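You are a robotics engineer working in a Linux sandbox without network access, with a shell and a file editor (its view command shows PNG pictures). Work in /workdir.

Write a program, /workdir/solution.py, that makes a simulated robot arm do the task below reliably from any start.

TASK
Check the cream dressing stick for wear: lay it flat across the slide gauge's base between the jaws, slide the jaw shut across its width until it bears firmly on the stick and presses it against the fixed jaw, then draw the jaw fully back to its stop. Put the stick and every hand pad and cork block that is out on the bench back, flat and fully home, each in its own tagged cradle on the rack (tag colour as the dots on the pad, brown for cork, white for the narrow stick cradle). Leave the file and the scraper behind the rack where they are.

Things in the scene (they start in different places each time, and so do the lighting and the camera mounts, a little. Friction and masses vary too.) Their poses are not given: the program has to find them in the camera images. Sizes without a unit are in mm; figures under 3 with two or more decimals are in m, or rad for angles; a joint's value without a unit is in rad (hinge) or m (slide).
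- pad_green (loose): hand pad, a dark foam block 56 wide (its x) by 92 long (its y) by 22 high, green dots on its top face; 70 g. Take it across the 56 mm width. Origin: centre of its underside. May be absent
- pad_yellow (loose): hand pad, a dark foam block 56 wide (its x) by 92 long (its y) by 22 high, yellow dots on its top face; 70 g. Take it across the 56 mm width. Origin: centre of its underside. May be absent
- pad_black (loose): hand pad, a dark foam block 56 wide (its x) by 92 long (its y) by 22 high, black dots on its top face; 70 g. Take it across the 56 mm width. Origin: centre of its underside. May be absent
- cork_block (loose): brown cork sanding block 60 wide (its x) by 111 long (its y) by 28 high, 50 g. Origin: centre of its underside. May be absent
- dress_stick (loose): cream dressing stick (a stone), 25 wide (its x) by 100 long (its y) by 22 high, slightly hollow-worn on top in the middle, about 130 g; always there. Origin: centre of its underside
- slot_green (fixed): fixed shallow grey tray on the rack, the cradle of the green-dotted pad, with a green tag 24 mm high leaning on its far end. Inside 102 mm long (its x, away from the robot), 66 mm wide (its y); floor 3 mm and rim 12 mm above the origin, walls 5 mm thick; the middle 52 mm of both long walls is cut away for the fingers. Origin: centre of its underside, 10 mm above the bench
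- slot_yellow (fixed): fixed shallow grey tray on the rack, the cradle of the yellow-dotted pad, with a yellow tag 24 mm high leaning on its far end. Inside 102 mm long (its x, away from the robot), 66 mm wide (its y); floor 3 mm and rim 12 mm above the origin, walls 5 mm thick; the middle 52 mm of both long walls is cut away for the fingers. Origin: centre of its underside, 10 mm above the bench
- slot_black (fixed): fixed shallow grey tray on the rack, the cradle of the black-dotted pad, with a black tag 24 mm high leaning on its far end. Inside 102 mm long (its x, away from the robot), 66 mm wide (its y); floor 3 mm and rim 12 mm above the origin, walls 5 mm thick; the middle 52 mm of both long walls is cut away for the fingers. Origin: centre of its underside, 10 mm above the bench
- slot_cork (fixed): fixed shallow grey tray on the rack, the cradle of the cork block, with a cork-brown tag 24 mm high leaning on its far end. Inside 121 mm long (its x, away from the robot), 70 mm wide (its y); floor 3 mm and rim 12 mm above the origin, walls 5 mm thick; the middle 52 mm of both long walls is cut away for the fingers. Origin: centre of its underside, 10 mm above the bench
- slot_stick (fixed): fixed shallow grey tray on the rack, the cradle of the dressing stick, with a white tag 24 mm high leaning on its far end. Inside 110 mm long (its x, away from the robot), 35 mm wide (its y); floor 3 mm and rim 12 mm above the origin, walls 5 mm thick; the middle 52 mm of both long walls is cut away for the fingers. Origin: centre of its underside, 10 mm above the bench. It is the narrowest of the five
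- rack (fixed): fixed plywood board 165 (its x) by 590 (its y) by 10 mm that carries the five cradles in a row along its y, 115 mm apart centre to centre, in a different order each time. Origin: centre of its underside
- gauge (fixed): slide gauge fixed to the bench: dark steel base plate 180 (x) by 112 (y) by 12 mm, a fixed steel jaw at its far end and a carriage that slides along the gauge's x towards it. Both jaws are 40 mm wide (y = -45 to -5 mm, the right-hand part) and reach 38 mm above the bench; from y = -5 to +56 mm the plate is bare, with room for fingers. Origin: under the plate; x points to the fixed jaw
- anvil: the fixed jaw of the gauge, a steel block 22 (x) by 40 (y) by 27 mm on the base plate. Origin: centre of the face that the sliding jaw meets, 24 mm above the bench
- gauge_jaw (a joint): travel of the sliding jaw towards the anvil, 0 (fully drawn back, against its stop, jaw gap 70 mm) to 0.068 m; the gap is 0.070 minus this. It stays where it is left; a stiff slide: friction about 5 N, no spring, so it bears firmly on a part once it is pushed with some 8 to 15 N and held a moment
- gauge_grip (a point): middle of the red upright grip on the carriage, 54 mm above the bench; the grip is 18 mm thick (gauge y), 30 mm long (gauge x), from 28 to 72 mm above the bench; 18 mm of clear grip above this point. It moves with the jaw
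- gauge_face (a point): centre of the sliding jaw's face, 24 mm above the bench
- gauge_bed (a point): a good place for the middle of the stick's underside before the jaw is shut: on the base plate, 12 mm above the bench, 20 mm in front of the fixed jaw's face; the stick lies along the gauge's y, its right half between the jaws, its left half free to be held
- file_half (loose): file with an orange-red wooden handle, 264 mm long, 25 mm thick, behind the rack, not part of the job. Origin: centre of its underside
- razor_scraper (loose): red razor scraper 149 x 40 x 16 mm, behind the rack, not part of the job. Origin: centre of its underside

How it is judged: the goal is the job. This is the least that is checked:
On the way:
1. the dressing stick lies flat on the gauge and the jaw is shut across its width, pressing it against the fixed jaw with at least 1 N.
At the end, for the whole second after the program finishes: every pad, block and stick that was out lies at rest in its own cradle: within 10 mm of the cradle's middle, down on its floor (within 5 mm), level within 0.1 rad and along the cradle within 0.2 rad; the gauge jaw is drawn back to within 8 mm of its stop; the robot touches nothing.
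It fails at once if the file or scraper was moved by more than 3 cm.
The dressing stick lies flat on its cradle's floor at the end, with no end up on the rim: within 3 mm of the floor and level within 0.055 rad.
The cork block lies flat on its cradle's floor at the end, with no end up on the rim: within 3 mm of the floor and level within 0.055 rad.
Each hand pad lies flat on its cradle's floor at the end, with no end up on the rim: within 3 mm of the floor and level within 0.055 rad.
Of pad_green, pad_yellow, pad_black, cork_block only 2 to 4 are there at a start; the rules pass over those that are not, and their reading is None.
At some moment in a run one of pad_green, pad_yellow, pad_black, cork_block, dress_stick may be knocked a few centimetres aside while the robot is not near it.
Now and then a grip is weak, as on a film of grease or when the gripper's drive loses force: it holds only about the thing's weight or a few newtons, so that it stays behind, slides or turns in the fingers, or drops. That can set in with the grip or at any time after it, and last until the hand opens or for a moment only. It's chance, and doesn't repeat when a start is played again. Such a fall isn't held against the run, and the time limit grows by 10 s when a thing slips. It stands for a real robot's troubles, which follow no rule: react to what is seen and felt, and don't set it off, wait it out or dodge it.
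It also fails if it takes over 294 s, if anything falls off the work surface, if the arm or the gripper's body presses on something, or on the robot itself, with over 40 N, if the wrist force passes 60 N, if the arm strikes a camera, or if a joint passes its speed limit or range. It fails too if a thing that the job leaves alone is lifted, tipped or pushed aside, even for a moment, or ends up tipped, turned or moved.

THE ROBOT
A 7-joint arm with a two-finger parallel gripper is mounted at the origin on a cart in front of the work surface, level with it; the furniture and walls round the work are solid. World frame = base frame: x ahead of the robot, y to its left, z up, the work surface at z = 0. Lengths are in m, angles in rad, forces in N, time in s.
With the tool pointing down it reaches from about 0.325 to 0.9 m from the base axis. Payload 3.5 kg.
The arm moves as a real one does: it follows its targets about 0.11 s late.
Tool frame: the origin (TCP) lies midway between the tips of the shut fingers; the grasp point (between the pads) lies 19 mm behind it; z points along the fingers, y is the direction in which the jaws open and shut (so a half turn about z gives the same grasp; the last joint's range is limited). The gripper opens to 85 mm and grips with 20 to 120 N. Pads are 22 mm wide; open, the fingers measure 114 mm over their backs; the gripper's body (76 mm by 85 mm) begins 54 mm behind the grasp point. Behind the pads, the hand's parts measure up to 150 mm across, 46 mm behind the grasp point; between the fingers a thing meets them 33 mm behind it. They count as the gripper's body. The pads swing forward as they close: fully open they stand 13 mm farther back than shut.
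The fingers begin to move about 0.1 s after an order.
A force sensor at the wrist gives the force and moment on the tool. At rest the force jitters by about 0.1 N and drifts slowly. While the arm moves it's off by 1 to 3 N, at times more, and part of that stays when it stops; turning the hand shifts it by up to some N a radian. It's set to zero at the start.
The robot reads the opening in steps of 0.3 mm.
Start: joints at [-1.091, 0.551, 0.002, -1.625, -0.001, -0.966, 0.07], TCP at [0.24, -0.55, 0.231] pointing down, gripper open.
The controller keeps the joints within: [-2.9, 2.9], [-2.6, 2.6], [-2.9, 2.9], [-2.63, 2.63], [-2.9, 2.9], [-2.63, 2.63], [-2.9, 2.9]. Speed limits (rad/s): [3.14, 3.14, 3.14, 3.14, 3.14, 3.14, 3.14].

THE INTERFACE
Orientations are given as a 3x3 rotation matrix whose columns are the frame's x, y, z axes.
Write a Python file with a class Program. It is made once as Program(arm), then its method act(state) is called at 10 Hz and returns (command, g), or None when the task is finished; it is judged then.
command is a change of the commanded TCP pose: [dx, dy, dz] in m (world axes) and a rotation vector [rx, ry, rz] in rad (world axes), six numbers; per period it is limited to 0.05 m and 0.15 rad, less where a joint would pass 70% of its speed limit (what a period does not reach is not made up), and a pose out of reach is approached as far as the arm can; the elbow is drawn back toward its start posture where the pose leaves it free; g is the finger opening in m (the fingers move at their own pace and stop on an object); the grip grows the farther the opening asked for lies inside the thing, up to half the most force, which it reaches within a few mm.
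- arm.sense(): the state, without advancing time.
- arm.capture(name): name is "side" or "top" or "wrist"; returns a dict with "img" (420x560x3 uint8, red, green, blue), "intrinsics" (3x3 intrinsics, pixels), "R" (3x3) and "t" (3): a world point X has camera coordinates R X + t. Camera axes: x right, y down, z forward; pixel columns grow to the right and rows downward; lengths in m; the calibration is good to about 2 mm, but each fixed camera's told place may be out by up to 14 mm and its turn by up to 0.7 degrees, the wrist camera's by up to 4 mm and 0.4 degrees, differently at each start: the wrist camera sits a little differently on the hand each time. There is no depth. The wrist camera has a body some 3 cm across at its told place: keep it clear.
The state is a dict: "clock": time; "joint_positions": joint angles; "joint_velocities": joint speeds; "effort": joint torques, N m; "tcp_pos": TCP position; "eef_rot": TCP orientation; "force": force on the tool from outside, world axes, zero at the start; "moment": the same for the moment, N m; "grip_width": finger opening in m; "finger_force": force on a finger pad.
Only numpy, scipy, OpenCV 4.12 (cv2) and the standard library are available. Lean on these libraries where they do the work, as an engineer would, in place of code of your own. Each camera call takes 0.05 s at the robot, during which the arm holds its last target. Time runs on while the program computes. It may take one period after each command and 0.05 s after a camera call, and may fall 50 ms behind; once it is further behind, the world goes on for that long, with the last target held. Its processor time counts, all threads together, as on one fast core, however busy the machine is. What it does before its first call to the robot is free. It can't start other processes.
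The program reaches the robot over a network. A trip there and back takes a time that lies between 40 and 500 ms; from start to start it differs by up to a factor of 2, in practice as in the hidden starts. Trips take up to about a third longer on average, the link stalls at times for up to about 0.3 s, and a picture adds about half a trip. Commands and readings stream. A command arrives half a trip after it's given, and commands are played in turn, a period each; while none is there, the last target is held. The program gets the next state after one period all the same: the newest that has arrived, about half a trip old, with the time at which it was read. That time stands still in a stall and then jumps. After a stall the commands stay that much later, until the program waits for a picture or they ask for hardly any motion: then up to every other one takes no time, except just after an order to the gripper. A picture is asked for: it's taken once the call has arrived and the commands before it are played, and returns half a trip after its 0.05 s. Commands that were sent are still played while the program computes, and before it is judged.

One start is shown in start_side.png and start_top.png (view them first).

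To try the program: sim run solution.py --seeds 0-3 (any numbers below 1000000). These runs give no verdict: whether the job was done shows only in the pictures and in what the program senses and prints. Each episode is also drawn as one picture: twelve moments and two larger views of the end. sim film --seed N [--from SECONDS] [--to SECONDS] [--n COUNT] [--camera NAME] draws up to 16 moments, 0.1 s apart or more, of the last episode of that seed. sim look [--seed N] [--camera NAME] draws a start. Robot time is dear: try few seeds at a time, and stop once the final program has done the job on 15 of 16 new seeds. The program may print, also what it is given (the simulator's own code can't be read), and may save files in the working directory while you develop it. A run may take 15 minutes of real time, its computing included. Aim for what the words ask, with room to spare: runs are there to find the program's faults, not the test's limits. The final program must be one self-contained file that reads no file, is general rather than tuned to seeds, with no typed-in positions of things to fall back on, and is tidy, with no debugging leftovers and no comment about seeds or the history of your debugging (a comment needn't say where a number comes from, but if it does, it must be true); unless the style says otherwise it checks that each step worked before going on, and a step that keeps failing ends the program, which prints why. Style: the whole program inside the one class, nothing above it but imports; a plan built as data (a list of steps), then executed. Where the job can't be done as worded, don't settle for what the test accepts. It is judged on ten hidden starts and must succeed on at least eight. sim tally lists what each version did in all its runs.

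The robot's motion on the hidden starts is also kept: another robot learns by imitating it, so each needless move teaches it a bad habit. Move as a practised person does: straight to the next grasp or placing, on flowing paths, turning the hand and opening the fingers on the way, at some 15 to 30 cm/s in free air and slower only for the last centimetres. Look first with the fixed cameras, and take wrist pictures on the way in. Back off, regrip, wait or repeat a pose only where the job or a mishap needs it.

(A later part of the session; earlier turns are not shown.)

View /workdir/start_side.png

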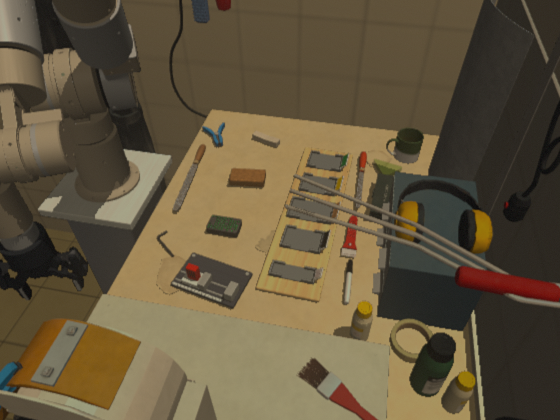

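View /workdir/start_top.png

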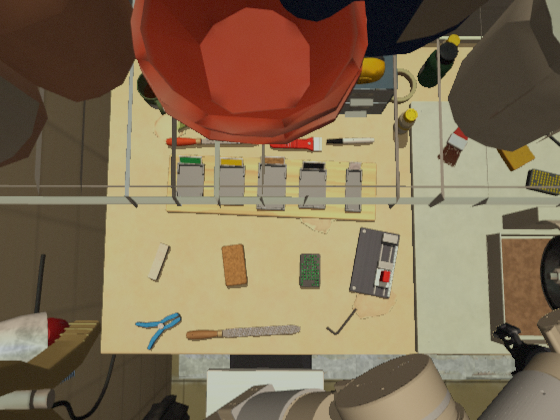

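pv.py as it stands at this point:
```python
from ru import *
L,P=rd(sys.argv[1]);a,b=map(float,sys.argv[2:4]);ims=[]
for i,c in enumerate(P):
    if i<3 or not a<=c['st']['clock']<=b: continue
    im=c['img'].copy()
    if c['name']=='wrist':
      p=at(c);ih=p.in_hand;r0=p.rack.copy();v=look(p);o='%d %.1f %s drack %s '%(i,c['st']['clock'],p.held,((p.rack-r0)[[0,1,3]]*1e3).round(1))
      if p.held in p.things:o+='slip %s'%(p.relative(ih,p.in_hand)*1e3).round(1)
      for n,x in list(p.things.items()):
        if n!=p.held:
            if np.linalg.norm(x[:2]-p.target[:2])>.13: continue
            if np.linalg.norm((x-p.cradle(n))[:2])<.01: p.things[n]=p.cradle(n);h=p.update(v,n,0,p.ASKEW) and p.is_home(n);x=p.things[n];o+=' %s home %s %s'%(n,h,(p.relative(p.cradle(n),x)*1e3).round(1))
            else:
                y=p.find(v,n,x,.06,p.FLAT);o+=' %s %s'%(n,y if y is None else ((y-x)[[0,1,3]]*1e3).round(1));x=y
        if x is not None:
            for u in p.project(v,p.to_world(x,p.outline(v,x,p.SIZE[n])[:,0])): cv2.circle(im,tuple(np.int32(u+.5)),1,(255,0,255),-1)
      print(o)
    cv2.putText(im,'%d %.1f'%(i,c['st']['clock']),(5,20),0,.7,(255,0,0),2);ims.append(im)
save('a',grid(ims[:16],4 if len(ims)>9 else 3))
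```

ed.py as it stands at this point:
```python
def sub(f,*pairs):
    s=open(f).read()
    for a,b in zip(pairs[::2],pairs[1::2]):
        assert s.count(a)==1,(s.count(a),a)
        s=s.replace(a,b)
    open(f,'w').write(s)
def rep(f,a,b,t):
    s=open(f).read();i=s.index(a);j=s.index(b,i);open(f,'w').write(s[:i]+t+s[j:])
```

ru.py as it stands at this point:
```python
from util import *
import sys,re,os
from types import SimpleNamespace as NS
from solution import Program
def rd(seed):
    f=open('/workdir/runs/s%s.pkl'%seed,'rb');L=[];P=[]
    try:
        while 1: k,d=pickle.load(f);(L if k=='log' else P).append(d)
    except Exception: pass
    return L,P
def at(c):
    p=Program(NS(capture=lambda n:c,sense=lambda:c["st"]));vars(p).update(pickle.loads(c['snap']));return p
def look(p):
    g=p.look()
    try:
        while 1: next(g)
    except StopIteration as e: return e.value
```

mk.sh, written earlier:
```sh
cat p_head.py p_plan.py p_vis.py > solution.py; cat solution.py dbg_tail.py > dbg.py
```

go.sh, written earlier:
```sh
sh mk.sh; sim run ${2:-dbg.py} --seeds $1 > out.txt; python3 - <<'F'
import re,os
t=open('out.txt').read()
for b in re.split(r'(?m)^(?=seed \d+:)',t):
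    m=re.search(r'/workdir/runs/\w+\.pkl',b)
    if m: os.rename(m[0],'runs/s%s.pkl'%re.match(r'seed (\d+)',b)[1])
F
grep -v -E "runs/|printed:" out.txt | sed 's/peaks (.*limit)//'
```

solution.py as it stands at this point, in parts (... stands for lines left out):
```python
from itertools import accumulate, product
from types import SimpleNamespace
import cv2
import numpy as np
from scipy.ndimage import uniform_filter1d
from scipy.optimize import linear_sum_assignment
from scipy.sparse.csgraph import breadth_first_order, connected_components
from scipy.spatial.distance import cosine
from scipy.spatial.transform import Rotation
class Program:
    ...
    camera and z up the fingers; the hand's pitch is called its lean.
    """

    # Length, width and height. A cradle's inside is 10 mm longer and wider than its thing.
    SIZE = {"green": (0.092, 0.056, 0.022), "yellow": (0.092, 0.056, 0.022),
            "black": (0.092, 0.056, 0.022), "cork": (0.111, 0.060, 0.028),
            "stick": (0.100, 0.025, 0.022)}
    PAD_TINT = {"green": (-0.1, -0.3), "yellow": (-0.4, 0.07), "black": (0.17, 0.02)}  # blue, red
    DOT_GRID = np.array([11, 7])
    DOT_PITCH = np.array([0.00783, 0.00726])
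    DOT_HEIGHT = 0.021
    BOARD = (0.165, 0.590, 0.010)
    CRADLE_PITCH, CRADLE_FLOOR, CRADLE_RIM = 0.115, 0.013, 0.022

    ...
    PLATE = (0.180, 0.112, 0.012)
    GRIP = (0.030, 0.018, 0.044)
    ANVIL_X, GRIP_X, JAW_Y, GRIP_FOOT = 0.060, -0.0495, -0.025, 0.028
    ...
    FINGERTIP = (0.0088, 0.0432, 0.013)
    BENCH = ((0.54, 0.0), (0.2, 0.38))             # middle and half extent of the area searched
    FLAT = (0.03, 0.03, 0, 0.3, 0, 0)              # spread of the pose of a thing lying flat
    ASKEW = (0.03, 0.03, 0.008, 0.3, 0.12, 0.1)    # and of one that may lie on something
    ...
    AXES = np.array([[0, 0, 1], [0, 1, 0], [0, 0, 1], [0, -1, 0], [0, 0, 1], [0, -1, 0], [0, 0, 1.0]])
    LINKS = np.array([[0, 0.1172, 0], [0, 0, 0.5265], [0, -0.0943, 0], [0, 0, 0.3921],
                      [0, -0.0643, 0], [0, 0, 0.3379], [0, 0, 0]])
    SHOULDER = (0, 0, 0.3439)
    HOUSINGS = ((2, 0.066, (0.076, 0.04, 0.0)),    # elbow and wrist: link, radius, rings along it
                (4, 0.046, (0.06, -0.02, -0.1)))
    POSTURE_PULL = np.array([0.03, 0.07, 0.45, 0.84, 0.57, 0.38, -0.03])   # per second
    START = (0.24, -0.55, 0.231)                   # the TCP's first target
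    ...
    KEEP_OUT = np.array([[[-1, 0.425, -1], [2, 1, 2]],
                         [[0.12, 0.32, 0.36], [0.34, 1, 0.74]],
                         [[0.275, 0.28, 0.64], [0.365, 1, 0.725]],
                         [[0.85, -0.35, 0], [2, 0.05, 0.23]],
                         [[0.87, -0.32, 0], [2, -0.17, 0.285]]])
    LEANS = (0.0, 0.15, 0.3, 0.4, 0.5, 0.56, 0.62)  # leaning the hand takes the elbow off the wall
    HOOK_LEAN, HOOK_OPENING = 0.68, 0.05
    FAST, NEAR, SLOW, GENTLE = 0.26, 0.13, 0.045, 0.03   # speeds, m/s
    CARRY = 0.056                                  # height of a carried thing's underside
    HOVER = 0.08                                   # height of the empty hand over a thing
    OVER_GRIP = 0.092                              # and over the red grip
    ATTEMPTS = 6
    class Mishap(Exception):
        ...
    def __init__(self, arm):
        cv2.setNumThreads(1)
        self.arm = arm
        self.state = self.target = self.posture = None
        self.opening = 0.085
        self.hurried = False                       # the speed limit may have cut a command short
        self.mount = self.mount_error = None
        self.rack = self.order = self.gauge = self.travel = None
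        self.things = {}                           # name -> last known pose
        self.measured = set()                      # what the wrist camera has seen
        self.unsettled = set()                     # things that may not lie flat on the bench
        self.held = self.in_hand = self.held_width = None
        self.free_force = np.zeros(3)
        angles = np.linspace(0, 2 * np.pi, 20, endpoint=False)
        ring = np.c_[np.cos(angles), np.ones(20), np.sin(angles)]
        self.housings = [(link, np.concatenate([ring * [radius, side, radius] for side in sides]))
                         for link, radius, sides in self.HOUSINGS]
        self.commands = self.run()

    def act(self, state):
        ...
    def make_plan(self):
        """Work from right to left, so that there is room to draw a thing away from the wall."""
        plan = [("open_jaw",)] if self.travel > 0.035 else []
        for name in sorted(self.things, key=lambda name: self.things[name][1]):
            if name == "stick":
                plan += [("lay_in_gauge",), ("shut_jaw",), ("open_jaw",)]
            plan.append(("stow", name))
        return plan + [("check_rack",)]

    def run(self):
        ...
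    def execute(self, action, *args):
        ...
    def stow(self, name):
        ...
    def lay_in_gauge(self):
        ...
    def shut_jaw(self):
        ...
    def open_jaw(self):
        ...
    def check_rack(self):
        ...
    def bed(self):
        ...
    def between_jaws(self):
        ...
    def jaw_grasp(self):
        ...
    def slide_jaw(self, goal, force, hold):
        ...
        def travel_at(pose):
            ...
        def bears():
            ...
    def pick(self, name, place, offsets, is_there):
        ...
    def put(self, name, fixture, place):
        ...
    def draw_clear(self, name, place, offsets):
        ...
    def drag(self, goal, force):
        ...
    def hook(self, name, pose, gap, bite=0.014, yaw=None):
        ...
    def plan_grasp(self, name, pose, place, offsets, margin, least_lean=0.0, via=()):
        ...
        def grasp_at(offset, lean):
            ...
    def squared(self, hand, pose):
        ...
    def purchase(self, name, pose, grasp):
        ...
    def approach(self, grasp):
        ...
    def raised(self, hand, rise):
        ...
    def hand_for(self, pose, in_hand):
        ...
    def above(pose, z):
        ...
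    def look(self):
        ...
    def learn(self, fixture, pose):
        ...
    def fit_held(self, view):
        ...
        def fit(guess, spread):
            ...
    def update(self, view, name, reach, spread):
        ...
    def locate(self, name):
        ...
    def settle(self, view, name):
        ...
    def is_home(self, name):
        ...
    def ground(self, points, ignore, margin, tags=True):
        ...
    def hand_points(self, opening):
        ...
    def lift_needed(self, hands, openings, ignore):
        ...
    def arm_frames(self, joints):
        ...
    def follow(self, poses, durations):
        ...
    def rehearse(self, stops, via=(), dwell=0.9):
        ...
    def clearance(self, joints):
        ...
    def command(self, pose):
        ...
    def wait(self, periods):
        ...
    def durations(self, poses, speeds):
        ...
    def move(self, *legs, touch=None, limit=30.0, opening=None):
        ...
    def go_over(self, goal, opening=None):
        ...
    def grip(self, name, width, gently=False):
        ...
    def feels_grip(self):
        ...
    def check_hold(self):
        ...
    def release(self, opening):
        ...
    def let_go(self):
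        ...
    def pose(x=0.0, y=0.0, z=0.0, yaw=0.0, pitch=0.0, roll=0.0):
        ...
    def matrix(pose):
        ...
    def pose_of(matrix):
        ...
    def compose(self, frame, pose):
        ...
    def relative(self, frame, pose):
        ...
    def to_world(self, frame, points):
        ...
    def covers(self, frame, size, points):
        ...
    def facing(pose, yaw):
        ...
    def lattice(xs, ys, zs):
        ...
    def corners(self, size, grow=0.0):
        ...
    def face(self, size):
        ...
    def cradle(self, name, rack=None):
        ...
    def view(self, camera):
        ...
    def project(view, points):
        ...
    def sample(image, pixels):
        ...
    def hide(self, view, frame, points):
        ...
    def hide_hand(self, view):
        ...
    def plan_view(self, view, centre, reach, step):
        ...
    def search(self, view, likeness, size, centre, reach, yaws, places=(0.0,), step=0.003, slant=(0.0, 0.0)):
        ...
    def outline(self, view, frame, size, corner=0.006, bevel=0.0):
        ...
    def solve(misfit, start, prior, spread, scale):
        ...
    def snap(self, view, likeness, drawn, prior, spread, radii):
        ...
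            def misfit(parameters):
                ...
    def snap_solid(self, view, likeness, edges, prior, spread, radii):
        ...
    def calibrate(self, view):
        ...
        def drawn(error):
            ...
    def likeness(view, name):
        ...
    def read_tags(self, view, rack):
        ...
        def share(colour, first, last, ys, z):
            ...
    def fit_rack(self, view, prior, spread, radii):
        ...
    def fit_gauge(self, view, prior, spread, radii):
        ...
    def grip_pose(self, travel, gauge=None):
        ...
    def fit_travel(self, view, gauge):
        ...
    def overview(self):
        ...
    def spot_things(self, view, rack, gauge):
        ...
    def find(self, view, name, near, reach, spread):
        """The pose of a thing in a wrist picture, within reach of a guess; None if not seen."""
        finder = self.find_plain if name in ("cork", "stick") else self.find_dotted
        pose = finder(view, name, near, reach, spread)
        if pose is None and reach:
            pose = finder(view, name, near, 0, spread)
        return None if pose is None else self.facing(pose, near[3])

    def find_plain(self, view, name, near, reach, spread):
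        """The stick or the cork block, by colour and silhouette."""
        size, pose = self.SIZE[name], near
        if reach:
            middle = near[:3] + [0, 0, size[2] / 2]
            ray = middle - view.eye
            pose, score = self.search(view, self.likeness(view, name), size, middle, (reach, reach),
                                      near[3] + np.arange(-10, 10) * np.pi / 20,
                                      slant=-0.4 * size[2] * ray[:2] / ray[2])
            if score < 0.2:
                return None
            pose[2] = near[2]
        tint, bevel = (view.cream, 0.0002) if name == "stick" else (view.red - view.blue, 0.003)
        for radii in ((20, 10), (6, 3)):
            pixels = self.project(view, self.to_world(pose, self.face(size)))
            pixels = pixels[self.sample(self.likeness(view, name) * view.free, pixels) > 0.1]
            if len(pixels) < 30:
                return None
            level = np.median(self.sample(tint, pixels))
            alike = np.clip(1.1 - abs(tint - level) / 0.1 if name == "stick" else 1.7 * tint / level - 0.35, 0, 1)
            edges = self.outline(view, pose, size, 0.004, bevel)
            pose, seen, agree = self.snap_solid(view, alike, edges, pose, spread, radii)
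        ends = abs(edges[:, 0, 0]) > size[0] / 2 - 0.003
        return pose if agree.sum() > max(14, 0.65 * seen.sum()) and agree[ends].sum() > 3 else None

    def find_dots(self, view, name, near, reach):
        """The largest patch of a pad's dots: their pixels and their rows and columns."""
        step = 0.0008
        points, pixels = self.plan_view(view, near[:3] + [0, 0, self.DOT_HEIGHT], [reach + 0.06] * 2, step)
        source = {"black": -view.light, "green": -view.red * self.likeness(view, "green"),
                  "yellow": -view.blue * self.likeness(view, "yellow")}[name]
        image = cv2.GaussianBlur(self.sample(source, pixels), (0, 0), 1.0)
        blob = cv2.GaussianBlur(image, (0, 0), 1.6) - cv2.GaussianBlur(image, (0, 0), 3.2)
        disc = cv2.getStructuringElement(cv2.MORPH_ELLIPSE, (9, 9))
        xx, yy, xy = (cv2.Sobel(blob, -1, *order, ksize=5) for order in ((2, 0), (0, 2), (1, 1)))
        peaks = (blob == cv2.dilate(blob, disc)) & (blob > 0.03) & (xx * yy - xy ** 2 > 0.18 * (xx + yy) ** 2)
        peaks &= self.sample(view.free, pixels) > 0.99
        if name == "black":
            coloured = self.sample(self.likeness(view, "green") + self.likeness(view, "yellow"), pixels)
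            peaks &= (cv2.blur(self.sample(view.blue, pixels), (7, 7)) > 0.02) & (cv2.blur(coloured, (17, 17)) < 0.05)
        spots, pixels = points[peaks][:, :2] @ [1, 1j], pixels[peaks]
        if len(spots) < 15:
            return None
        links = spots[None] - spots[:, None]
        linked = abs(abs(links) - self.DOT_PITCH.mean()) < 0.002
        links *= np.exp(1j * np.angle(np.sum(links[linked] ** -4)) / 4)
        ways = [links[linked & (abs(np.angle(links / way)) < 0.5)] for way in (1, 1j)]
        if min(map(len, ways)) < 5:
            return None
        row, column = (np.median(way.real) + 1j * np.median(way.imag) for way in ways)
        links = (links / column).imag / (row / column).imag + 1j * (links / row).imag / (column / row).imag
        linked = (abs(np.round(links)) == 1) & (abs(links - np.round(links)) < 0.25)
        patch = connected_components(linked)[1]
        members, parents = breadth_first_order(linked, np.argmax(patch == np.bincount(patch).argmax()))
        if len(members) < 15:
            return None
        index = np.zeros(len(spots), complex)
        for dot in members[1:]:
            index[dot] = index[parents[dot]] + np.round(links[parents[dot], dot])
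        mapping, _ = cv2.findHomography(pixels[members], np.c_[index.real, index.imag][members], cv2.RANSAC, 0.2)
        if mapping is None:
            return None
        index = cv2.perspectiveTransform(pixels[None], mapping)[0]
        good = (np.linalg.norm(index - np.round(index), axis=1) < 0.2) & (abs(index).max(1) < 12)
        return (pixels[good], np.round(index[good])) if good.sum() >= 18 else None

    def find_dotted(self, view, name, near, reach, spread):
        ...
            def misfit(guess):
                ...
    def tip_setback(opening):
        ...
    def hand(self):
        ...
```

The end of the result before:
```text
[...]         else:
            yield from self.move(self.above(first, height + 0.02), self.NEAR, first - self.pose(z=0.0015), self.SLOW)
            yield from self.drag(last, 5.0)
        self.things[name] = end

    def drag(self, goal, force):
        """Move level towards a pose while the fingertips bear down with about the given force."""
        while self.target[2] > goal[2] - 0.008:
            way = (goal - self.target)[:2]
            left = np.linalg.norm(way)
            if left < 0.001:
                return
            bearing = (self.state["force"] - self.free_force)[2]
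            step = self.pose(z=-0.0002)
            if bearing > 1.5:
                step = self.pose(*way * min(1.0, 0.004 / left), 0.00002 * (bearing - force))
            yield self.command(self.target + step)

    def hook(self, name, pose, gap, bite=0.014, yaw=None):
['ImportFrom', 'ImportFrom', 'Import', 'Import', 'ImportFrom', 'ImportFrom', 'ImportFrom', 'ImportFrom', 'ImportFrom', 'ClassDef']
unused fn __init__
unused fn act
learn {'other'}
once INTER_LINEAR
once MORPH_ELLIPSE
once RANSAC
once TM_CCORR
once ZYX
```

```bash
cd /workdir && export OMP_NUM_THREADS=1; sed -i 's/self.travel > 0.035/self.travel > 0.038/' p_plan.py; sh go.sh 100-107 solution.py; cp out.txt final1.txt; md5sum solution.py; sim film --seed 100 --from 50 --n 2 --camera wrist
```

```text
seed 100: ran (48.4 s, 0.95 s of it while the program computed)
  : {'wrist_N': 21.01, 'joint_speed': 0.36}
    The jaw bears on the stick at a gap of about 25 mm.
    Done: the stick is gauged and everything is in its cradle.
seed 101: ran (81.75 s, 0.96 s of it while the program computed)
  : {'wrist_N': 21.09, 'joint_speed': 0.42}
    27.1 s, lay_in_gauge: it slipped from the fingers
    The jaw bears on the stick at a gap of about 22 mm.
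    50.2 s, stow stick: it is not fully home
    58.1 s, stow stick: the fingers closed to 31 mm
    63.6 s, stow stick: the fingers closed to 31 mm
    69.1 s, stow stick: the fingers closed to 31 mm
    74.6 s, stow stick: the fingers closed to 31 mm
    80.1 s, stow stick: the fingers closed to 31 mm
    Giving up: stow stick failed 6 times
seed 102: ran (57.74 s, 1.07 s of it while the program computed)
  : {'wrist_N': 20.18, 'joint_speed': 0.4}
    The jaw bears on the stick at a gap of about 25 mm.
    Done: the stick is gauged and everything is in its cradle.
seed 103: ran (78.2 s, 1.08 s of it while the program computed)
  : {'wrist_N': 21.31, 'joint_speed': 0.41}
    8.8 s, stow green: it is not fully home
    The jaw bears on the stick at a gap of about 25 mm.
    54.1 s, stow yellow: it is not fully home
    Done: the stick is gauged and everything is in its cradle.
seed 104: ran (71.61 s, 1.21 s of it while the program computed)
  : {'wrist_N': 19.15, 'joint_speed': 0.36}
    The jaw bears on the stick at a gap of about 25 mm.
    Done: the stick is gauged and everything is in its cradle.
seed 105: ran (56.96 s, 0.85 s of it while the program computed)
  : {'wrist_N': 21.86, 'joint_speed': 0.36}
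    The jaw bears on the stick at a gap of about 25 mm.
    Done: the stick is gauged and everything is in its cradle.
seed 106: ran (64.68 s, 1.05 s of it while the program computed)
  : {'wrist_N': 21.91, 'joint_speed': 0.35}
    The jaw bears on the stick at a gap of about 26 mm.
    Done: the stick is gauged and everything is in its cradle.
seed 107: ran (64.65 s, 1.3 s of it while the program computed)
  : {'wrist_N': 20.67, 'joint_speed': 0.35}
    The jaw bears on the stick at a gap of about 25 mm.
    Done: the stick is gauged and everything is in its cradle.
seed 100 drawn, picture: /workdir/pics/film_129_100.png
seed 101 drawn, picture: /workdir/pics/film_129_101.png
seed 102 drawn, picture: /workdir/pics/film_129_102.png
seed 103 drawn, picture: /workdir/pics/film_129_103.png
seed 104 drawn, picture: /workdir/pics/film_129_104.png
seed 105 drawn, picture: /workdir/pics/film_129_105.png
seed 106 drawn, picture: /workdir/pics/film_129_106.png
seed 107 drawn, picture: /workdir/pics/film_129_107.png
8 run
be05bd4f9c7df0e51dce353acf02c253  solution.py
picture: /workdir/pics/part_3_100.png
```

```bash
cd /workdir && sim film --seed 101 --from 25.6 --to 28.6 --n 12 --camera wrist; sim film --seed 103 --from 4 --to 15 --n 12 --camera wrist; ls -t pics | head -3; cp pics/$(ls -t pics | grep '_101' | head -1) pics/a.png; cp pics/$(ls -t pics | grep '_103' | head -1) pics/b.png
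```

View /workdir/pics/a.png

View /workdir/pics/b.png

```text
picture: /workdir/pics/part_4_101.png
picture: /workdir/pics/part_5_103.png
part_5_103.png
part_4_101.png
part_3_100.png
```

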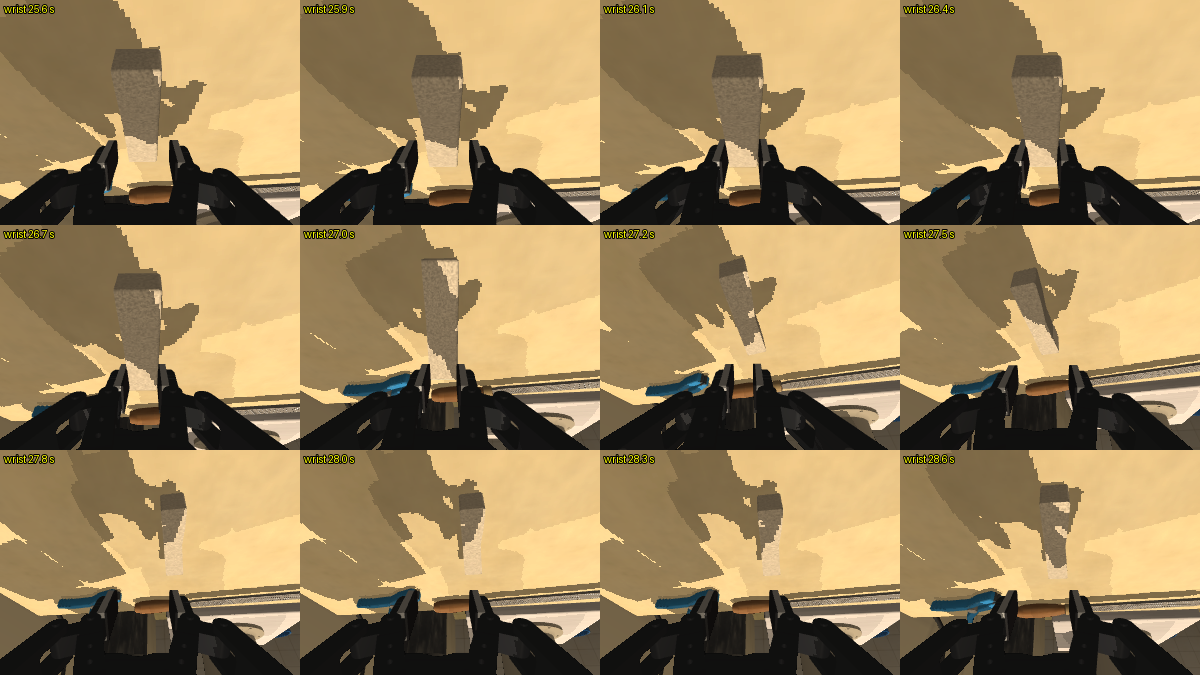

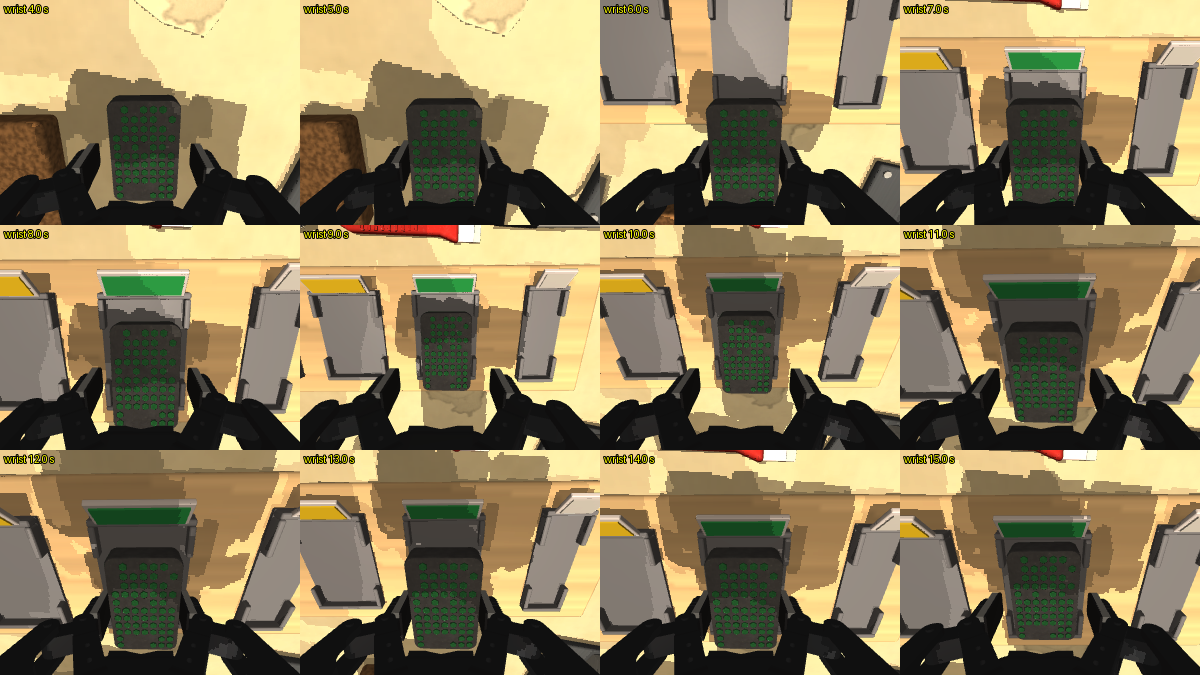

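```bash
cd /workdir && export OMP_NUM_THREADS=1; sh go.sh 103; python3 pv.py 103 3 70 | cut -c1-200; cat > e16.py <<'E'
from ed import *
sub('p_head.py','''    PAD_TINT =''','''    TIPPED_STICK = (0.100, 0.021, 0.025)
    PAD_TINT =''','''        self.held = self.in''','''        self.hollow = None                         # where the stick's top faces if it lies on a side
        self.held = self.in''')
sub('p_vis.py','''    def find_plain(self, view, name, near, reach, spread):''','''    def find_plain(self, view, name, near, reach, spread, size=None):''',
'size, pose = self.SIZE[name], near','size, pose = size or self.SIZE[name], near',
'''    def find_dots(''','''    def find_tipped(self, view, near, reach):
        """The stick lying on a side, which shows its hollow: its pose and the way the hollow faces."""
        pose = self.find_plain(view, "stick", near, reach, self.FLAT, self.TIPPED_STICK)
        if pose is None:
            return None, None
        xs, ys, sags = np.linspace(-0.042, 0.042, 29), np.arange(0.003, 0.018, 0.0002), []
        for side in (1, -1):
            points = self.to_world(pose, self.lattice(xs, side * ys, self.TIPPED_STICK[2:]))
            profile = self.sample(self.likeness(view, "stick"), self.project(view, points)).reshape(len(xs), -1)
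            edge = ys[np.argmax(uniform_filter1d(profile[:, :-8] - profile[:, 8:], 7), 1)]
            sags.append((np.median(edge[:5]) + np.median(edge[-5:])) / 2 - np.median(edge[11:18]))
        if not (0.0013 < max(sags) < 0.004 and abs(min(sags)) < 0.0007):
            return None, None
        return pose, np.sign(sags[0] - sags[1]) * self.matrix(pose)[:3, 1]

    def find_dots(''')
E
python3 e16.py; sh mk.sh; sed 's/^        if not (0.0013 </        self.S=np.array(sags)*1e3;self.E=self.relative(pose,self.pose(*view.eye))\n&/' solution.py > s2.py; cat > t22.py <<'E'
from ru import *
import s2
np.set_printoptions(precision=2,suppress=True);k=0
for s in ['19a','11b','11c',103]+list(range(30))+[35,46,58,69]:
    for i,c in enumerate(rd(s)[1]):
        if i<3: continue
        p=at(c);x=p.things['stick']*[1,1,1,1,0,0]
        if p.held or np.linalg.norm(x[:2]-p.target[:2])>.1: continue
        v=look(p);o=s2.Program(None);vars(o).update(vars(p));o.S=None;r=o.find_tipped(v,x,.09);k+=1
        if s=='19a' or o.S is not None and o.S.max()>.9: print(s,i,o.S,r[1],o.S is not None and round(o.E[1]/o.E[2],2))
print(k)
E
python3 t22.py
```

View /workdir/pics/a.png

```text
seed 103: ran (71.35 s, 1.25 s of it while the program computed)
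  : {'wrist_N': 21.95, 'joint_speed': 0.38}
    8.9 s, stow green: it is not fully home
    The jaw bears on the stick at a gap of about 25 mm.
    Done: the stick is gauged and everything is in its cradle.
seed 103 drawn, picture: /workdir/pics/film_130_103.png
1 run
4 6.6 green drack [  3.4  -2.9 -11.5] slip [-0.2 -0.   0.   0.   0.   0. ]
5 8.8 None drack [12.6  0.5  1.1]  green [-0.9 -0.4 -4.5]
6 9.7 None drack [0.1 0.  0.1]  green [ 2.5  0.2 -4.2]
7 13.5 green drack [-0.1  0.   0. ] slip [0.1 0.  0.  0.  0.  0. ]
8 15.8 None drack [-0.1 -0.1  0.2]  green home True [ 0.1  0.  -1.2  5.1  9.5 -1. ]
9 17.6 None drack [0. 0. 0.]  cork [ 1.1 -0.1  6.2] stick [ -1.2   2.3 -49.8]
10 21.8 cork drack [-3.2 -0.1  2.2] slip [0.3 0.5 0.  0.  0.  0. ]
11 24.3 None drack [ 0.   0.  -0.9]  cork home True [ 1.  -1.   0.2  2.5 -4.3 -9.9]
12 25.8 None drack [0. 0. 0.]  yellow [ 10.    6.3 -81.9] stick [-1.2  0.9  0. ]
13 30.1 stick drack [0. 0. 0.] slip [ 0.1 -0.2  0.   0.   0.   0. ]
14 32.6 None drack [0. 0. 0.]  stick [-0.3 -0.5  0.3]
15 38.9 None drack [0. 0. 0.]  stick [14.5 -2.9  3.8]
16 43.1 stick drack [ 3.6  0.3 -1.2] slip [-0.4 -0.2 -0.   0.   0.   0. ] green home True [ 1.1 -0.  -1.3  4.1  1.9 -2.4]
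17 45.5 None drack [ 0.3  0.  -0.5]  green home True [ 1.  -0.1 -1.1  5.   2.1 -2.4] stick home True [  0.2   0.1   0.5  -9.9 -41.7   2.2]
18 48.1 None drack [0. 0. 0.]  yellow [-8.6  0.7  1.3] black [-12.1   2.   -6.6]
19 52.3 yellow drack [ 2.  -0.2  1.2] slip [ 0.8  0.1 -0.   0.   0.   0. ] green home True [-3.2 -0.3  0.2  7.8  2.3 -9.5]
20 54.6 None drack [-0.8 -0.1  0.4]  green home True [-2.2 -0.1  0.3  6.8  2.3 -8.7] yellow home True [ 0.6 -0.4 -0.7 -2.9  3.2 -1.7]
21 56.8 None drack [0. 0. 0.]  black [ -3.4   0.9 -10.4]
22 62.5 None drack [0. 0. 0.]  black [5.9 5.1 2. ]
23 66.2 black drack [-5.   0.1 -0.7] slip [ 1.2 -0.1  0.   0.   0.   0. ] cork home True [  2.4  -3.8  -0.1   9.7   1.4 -30.3] yellow home True [  4.9  -1.2   0.2   2.    3.1 -11.8]
24 68.6 None drack [ 0.3 -0.1  0.3]  cork home True [  2.6  -4.1   0.2   2.7  -7.4 -17.9] yellow home True [ 4.4 -1.4  0.   0.1  4.7 -9.2] black home True [-2.7 -0.4 -2.   0.8  8.3  0.5]
25 69.9 None drack [ 0.9 -0.4  0.8]  green home True [ 0.8 -0.  -0.4  0.8  5.6  8.8] yellow home True [ 4.  -0.6 -2.1 -4.3 18.   5.9] black home True [ -2.1  -0.2  -2.5   0.4  15.2 -11. ]
Traceback (most recent call last):
  File "/workdir/e16.py", line 2, in <module>
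    sub('p_head.py','''    PAD_TINT =''','''    TIPPED_STICK = (0.100, 0.021, 0.025)
    ~~~^^^^^^^^^^^^^^^^^^^^^^^^^^^^^^^^^^^^^^^^^^^^^^^^^^^^^^^^^^^^^^^^^^^^^^^^^^^^^
  File "/workdir/ed.py", line 4, in sub
    assert s.count(a)==1,(s.count(a),a)
           ^^^^^^^^^^^^^
AssertionError: (0, '        self.held = self.in')
Traceback (most recent call last):
  File "/workdir/t22.py", line 9, in <module>
    v=look(p);o=s2.Program(None);vars(o).update(vars(p));o.S=None;r=o.find_tipped(v,x,.09);k+=1
                                                                    ^^^^^^^^^^^^^
AttributeError: 'Program' object has no attribute 'find_tipped'. Did you mean: 'find_dotted'?
```

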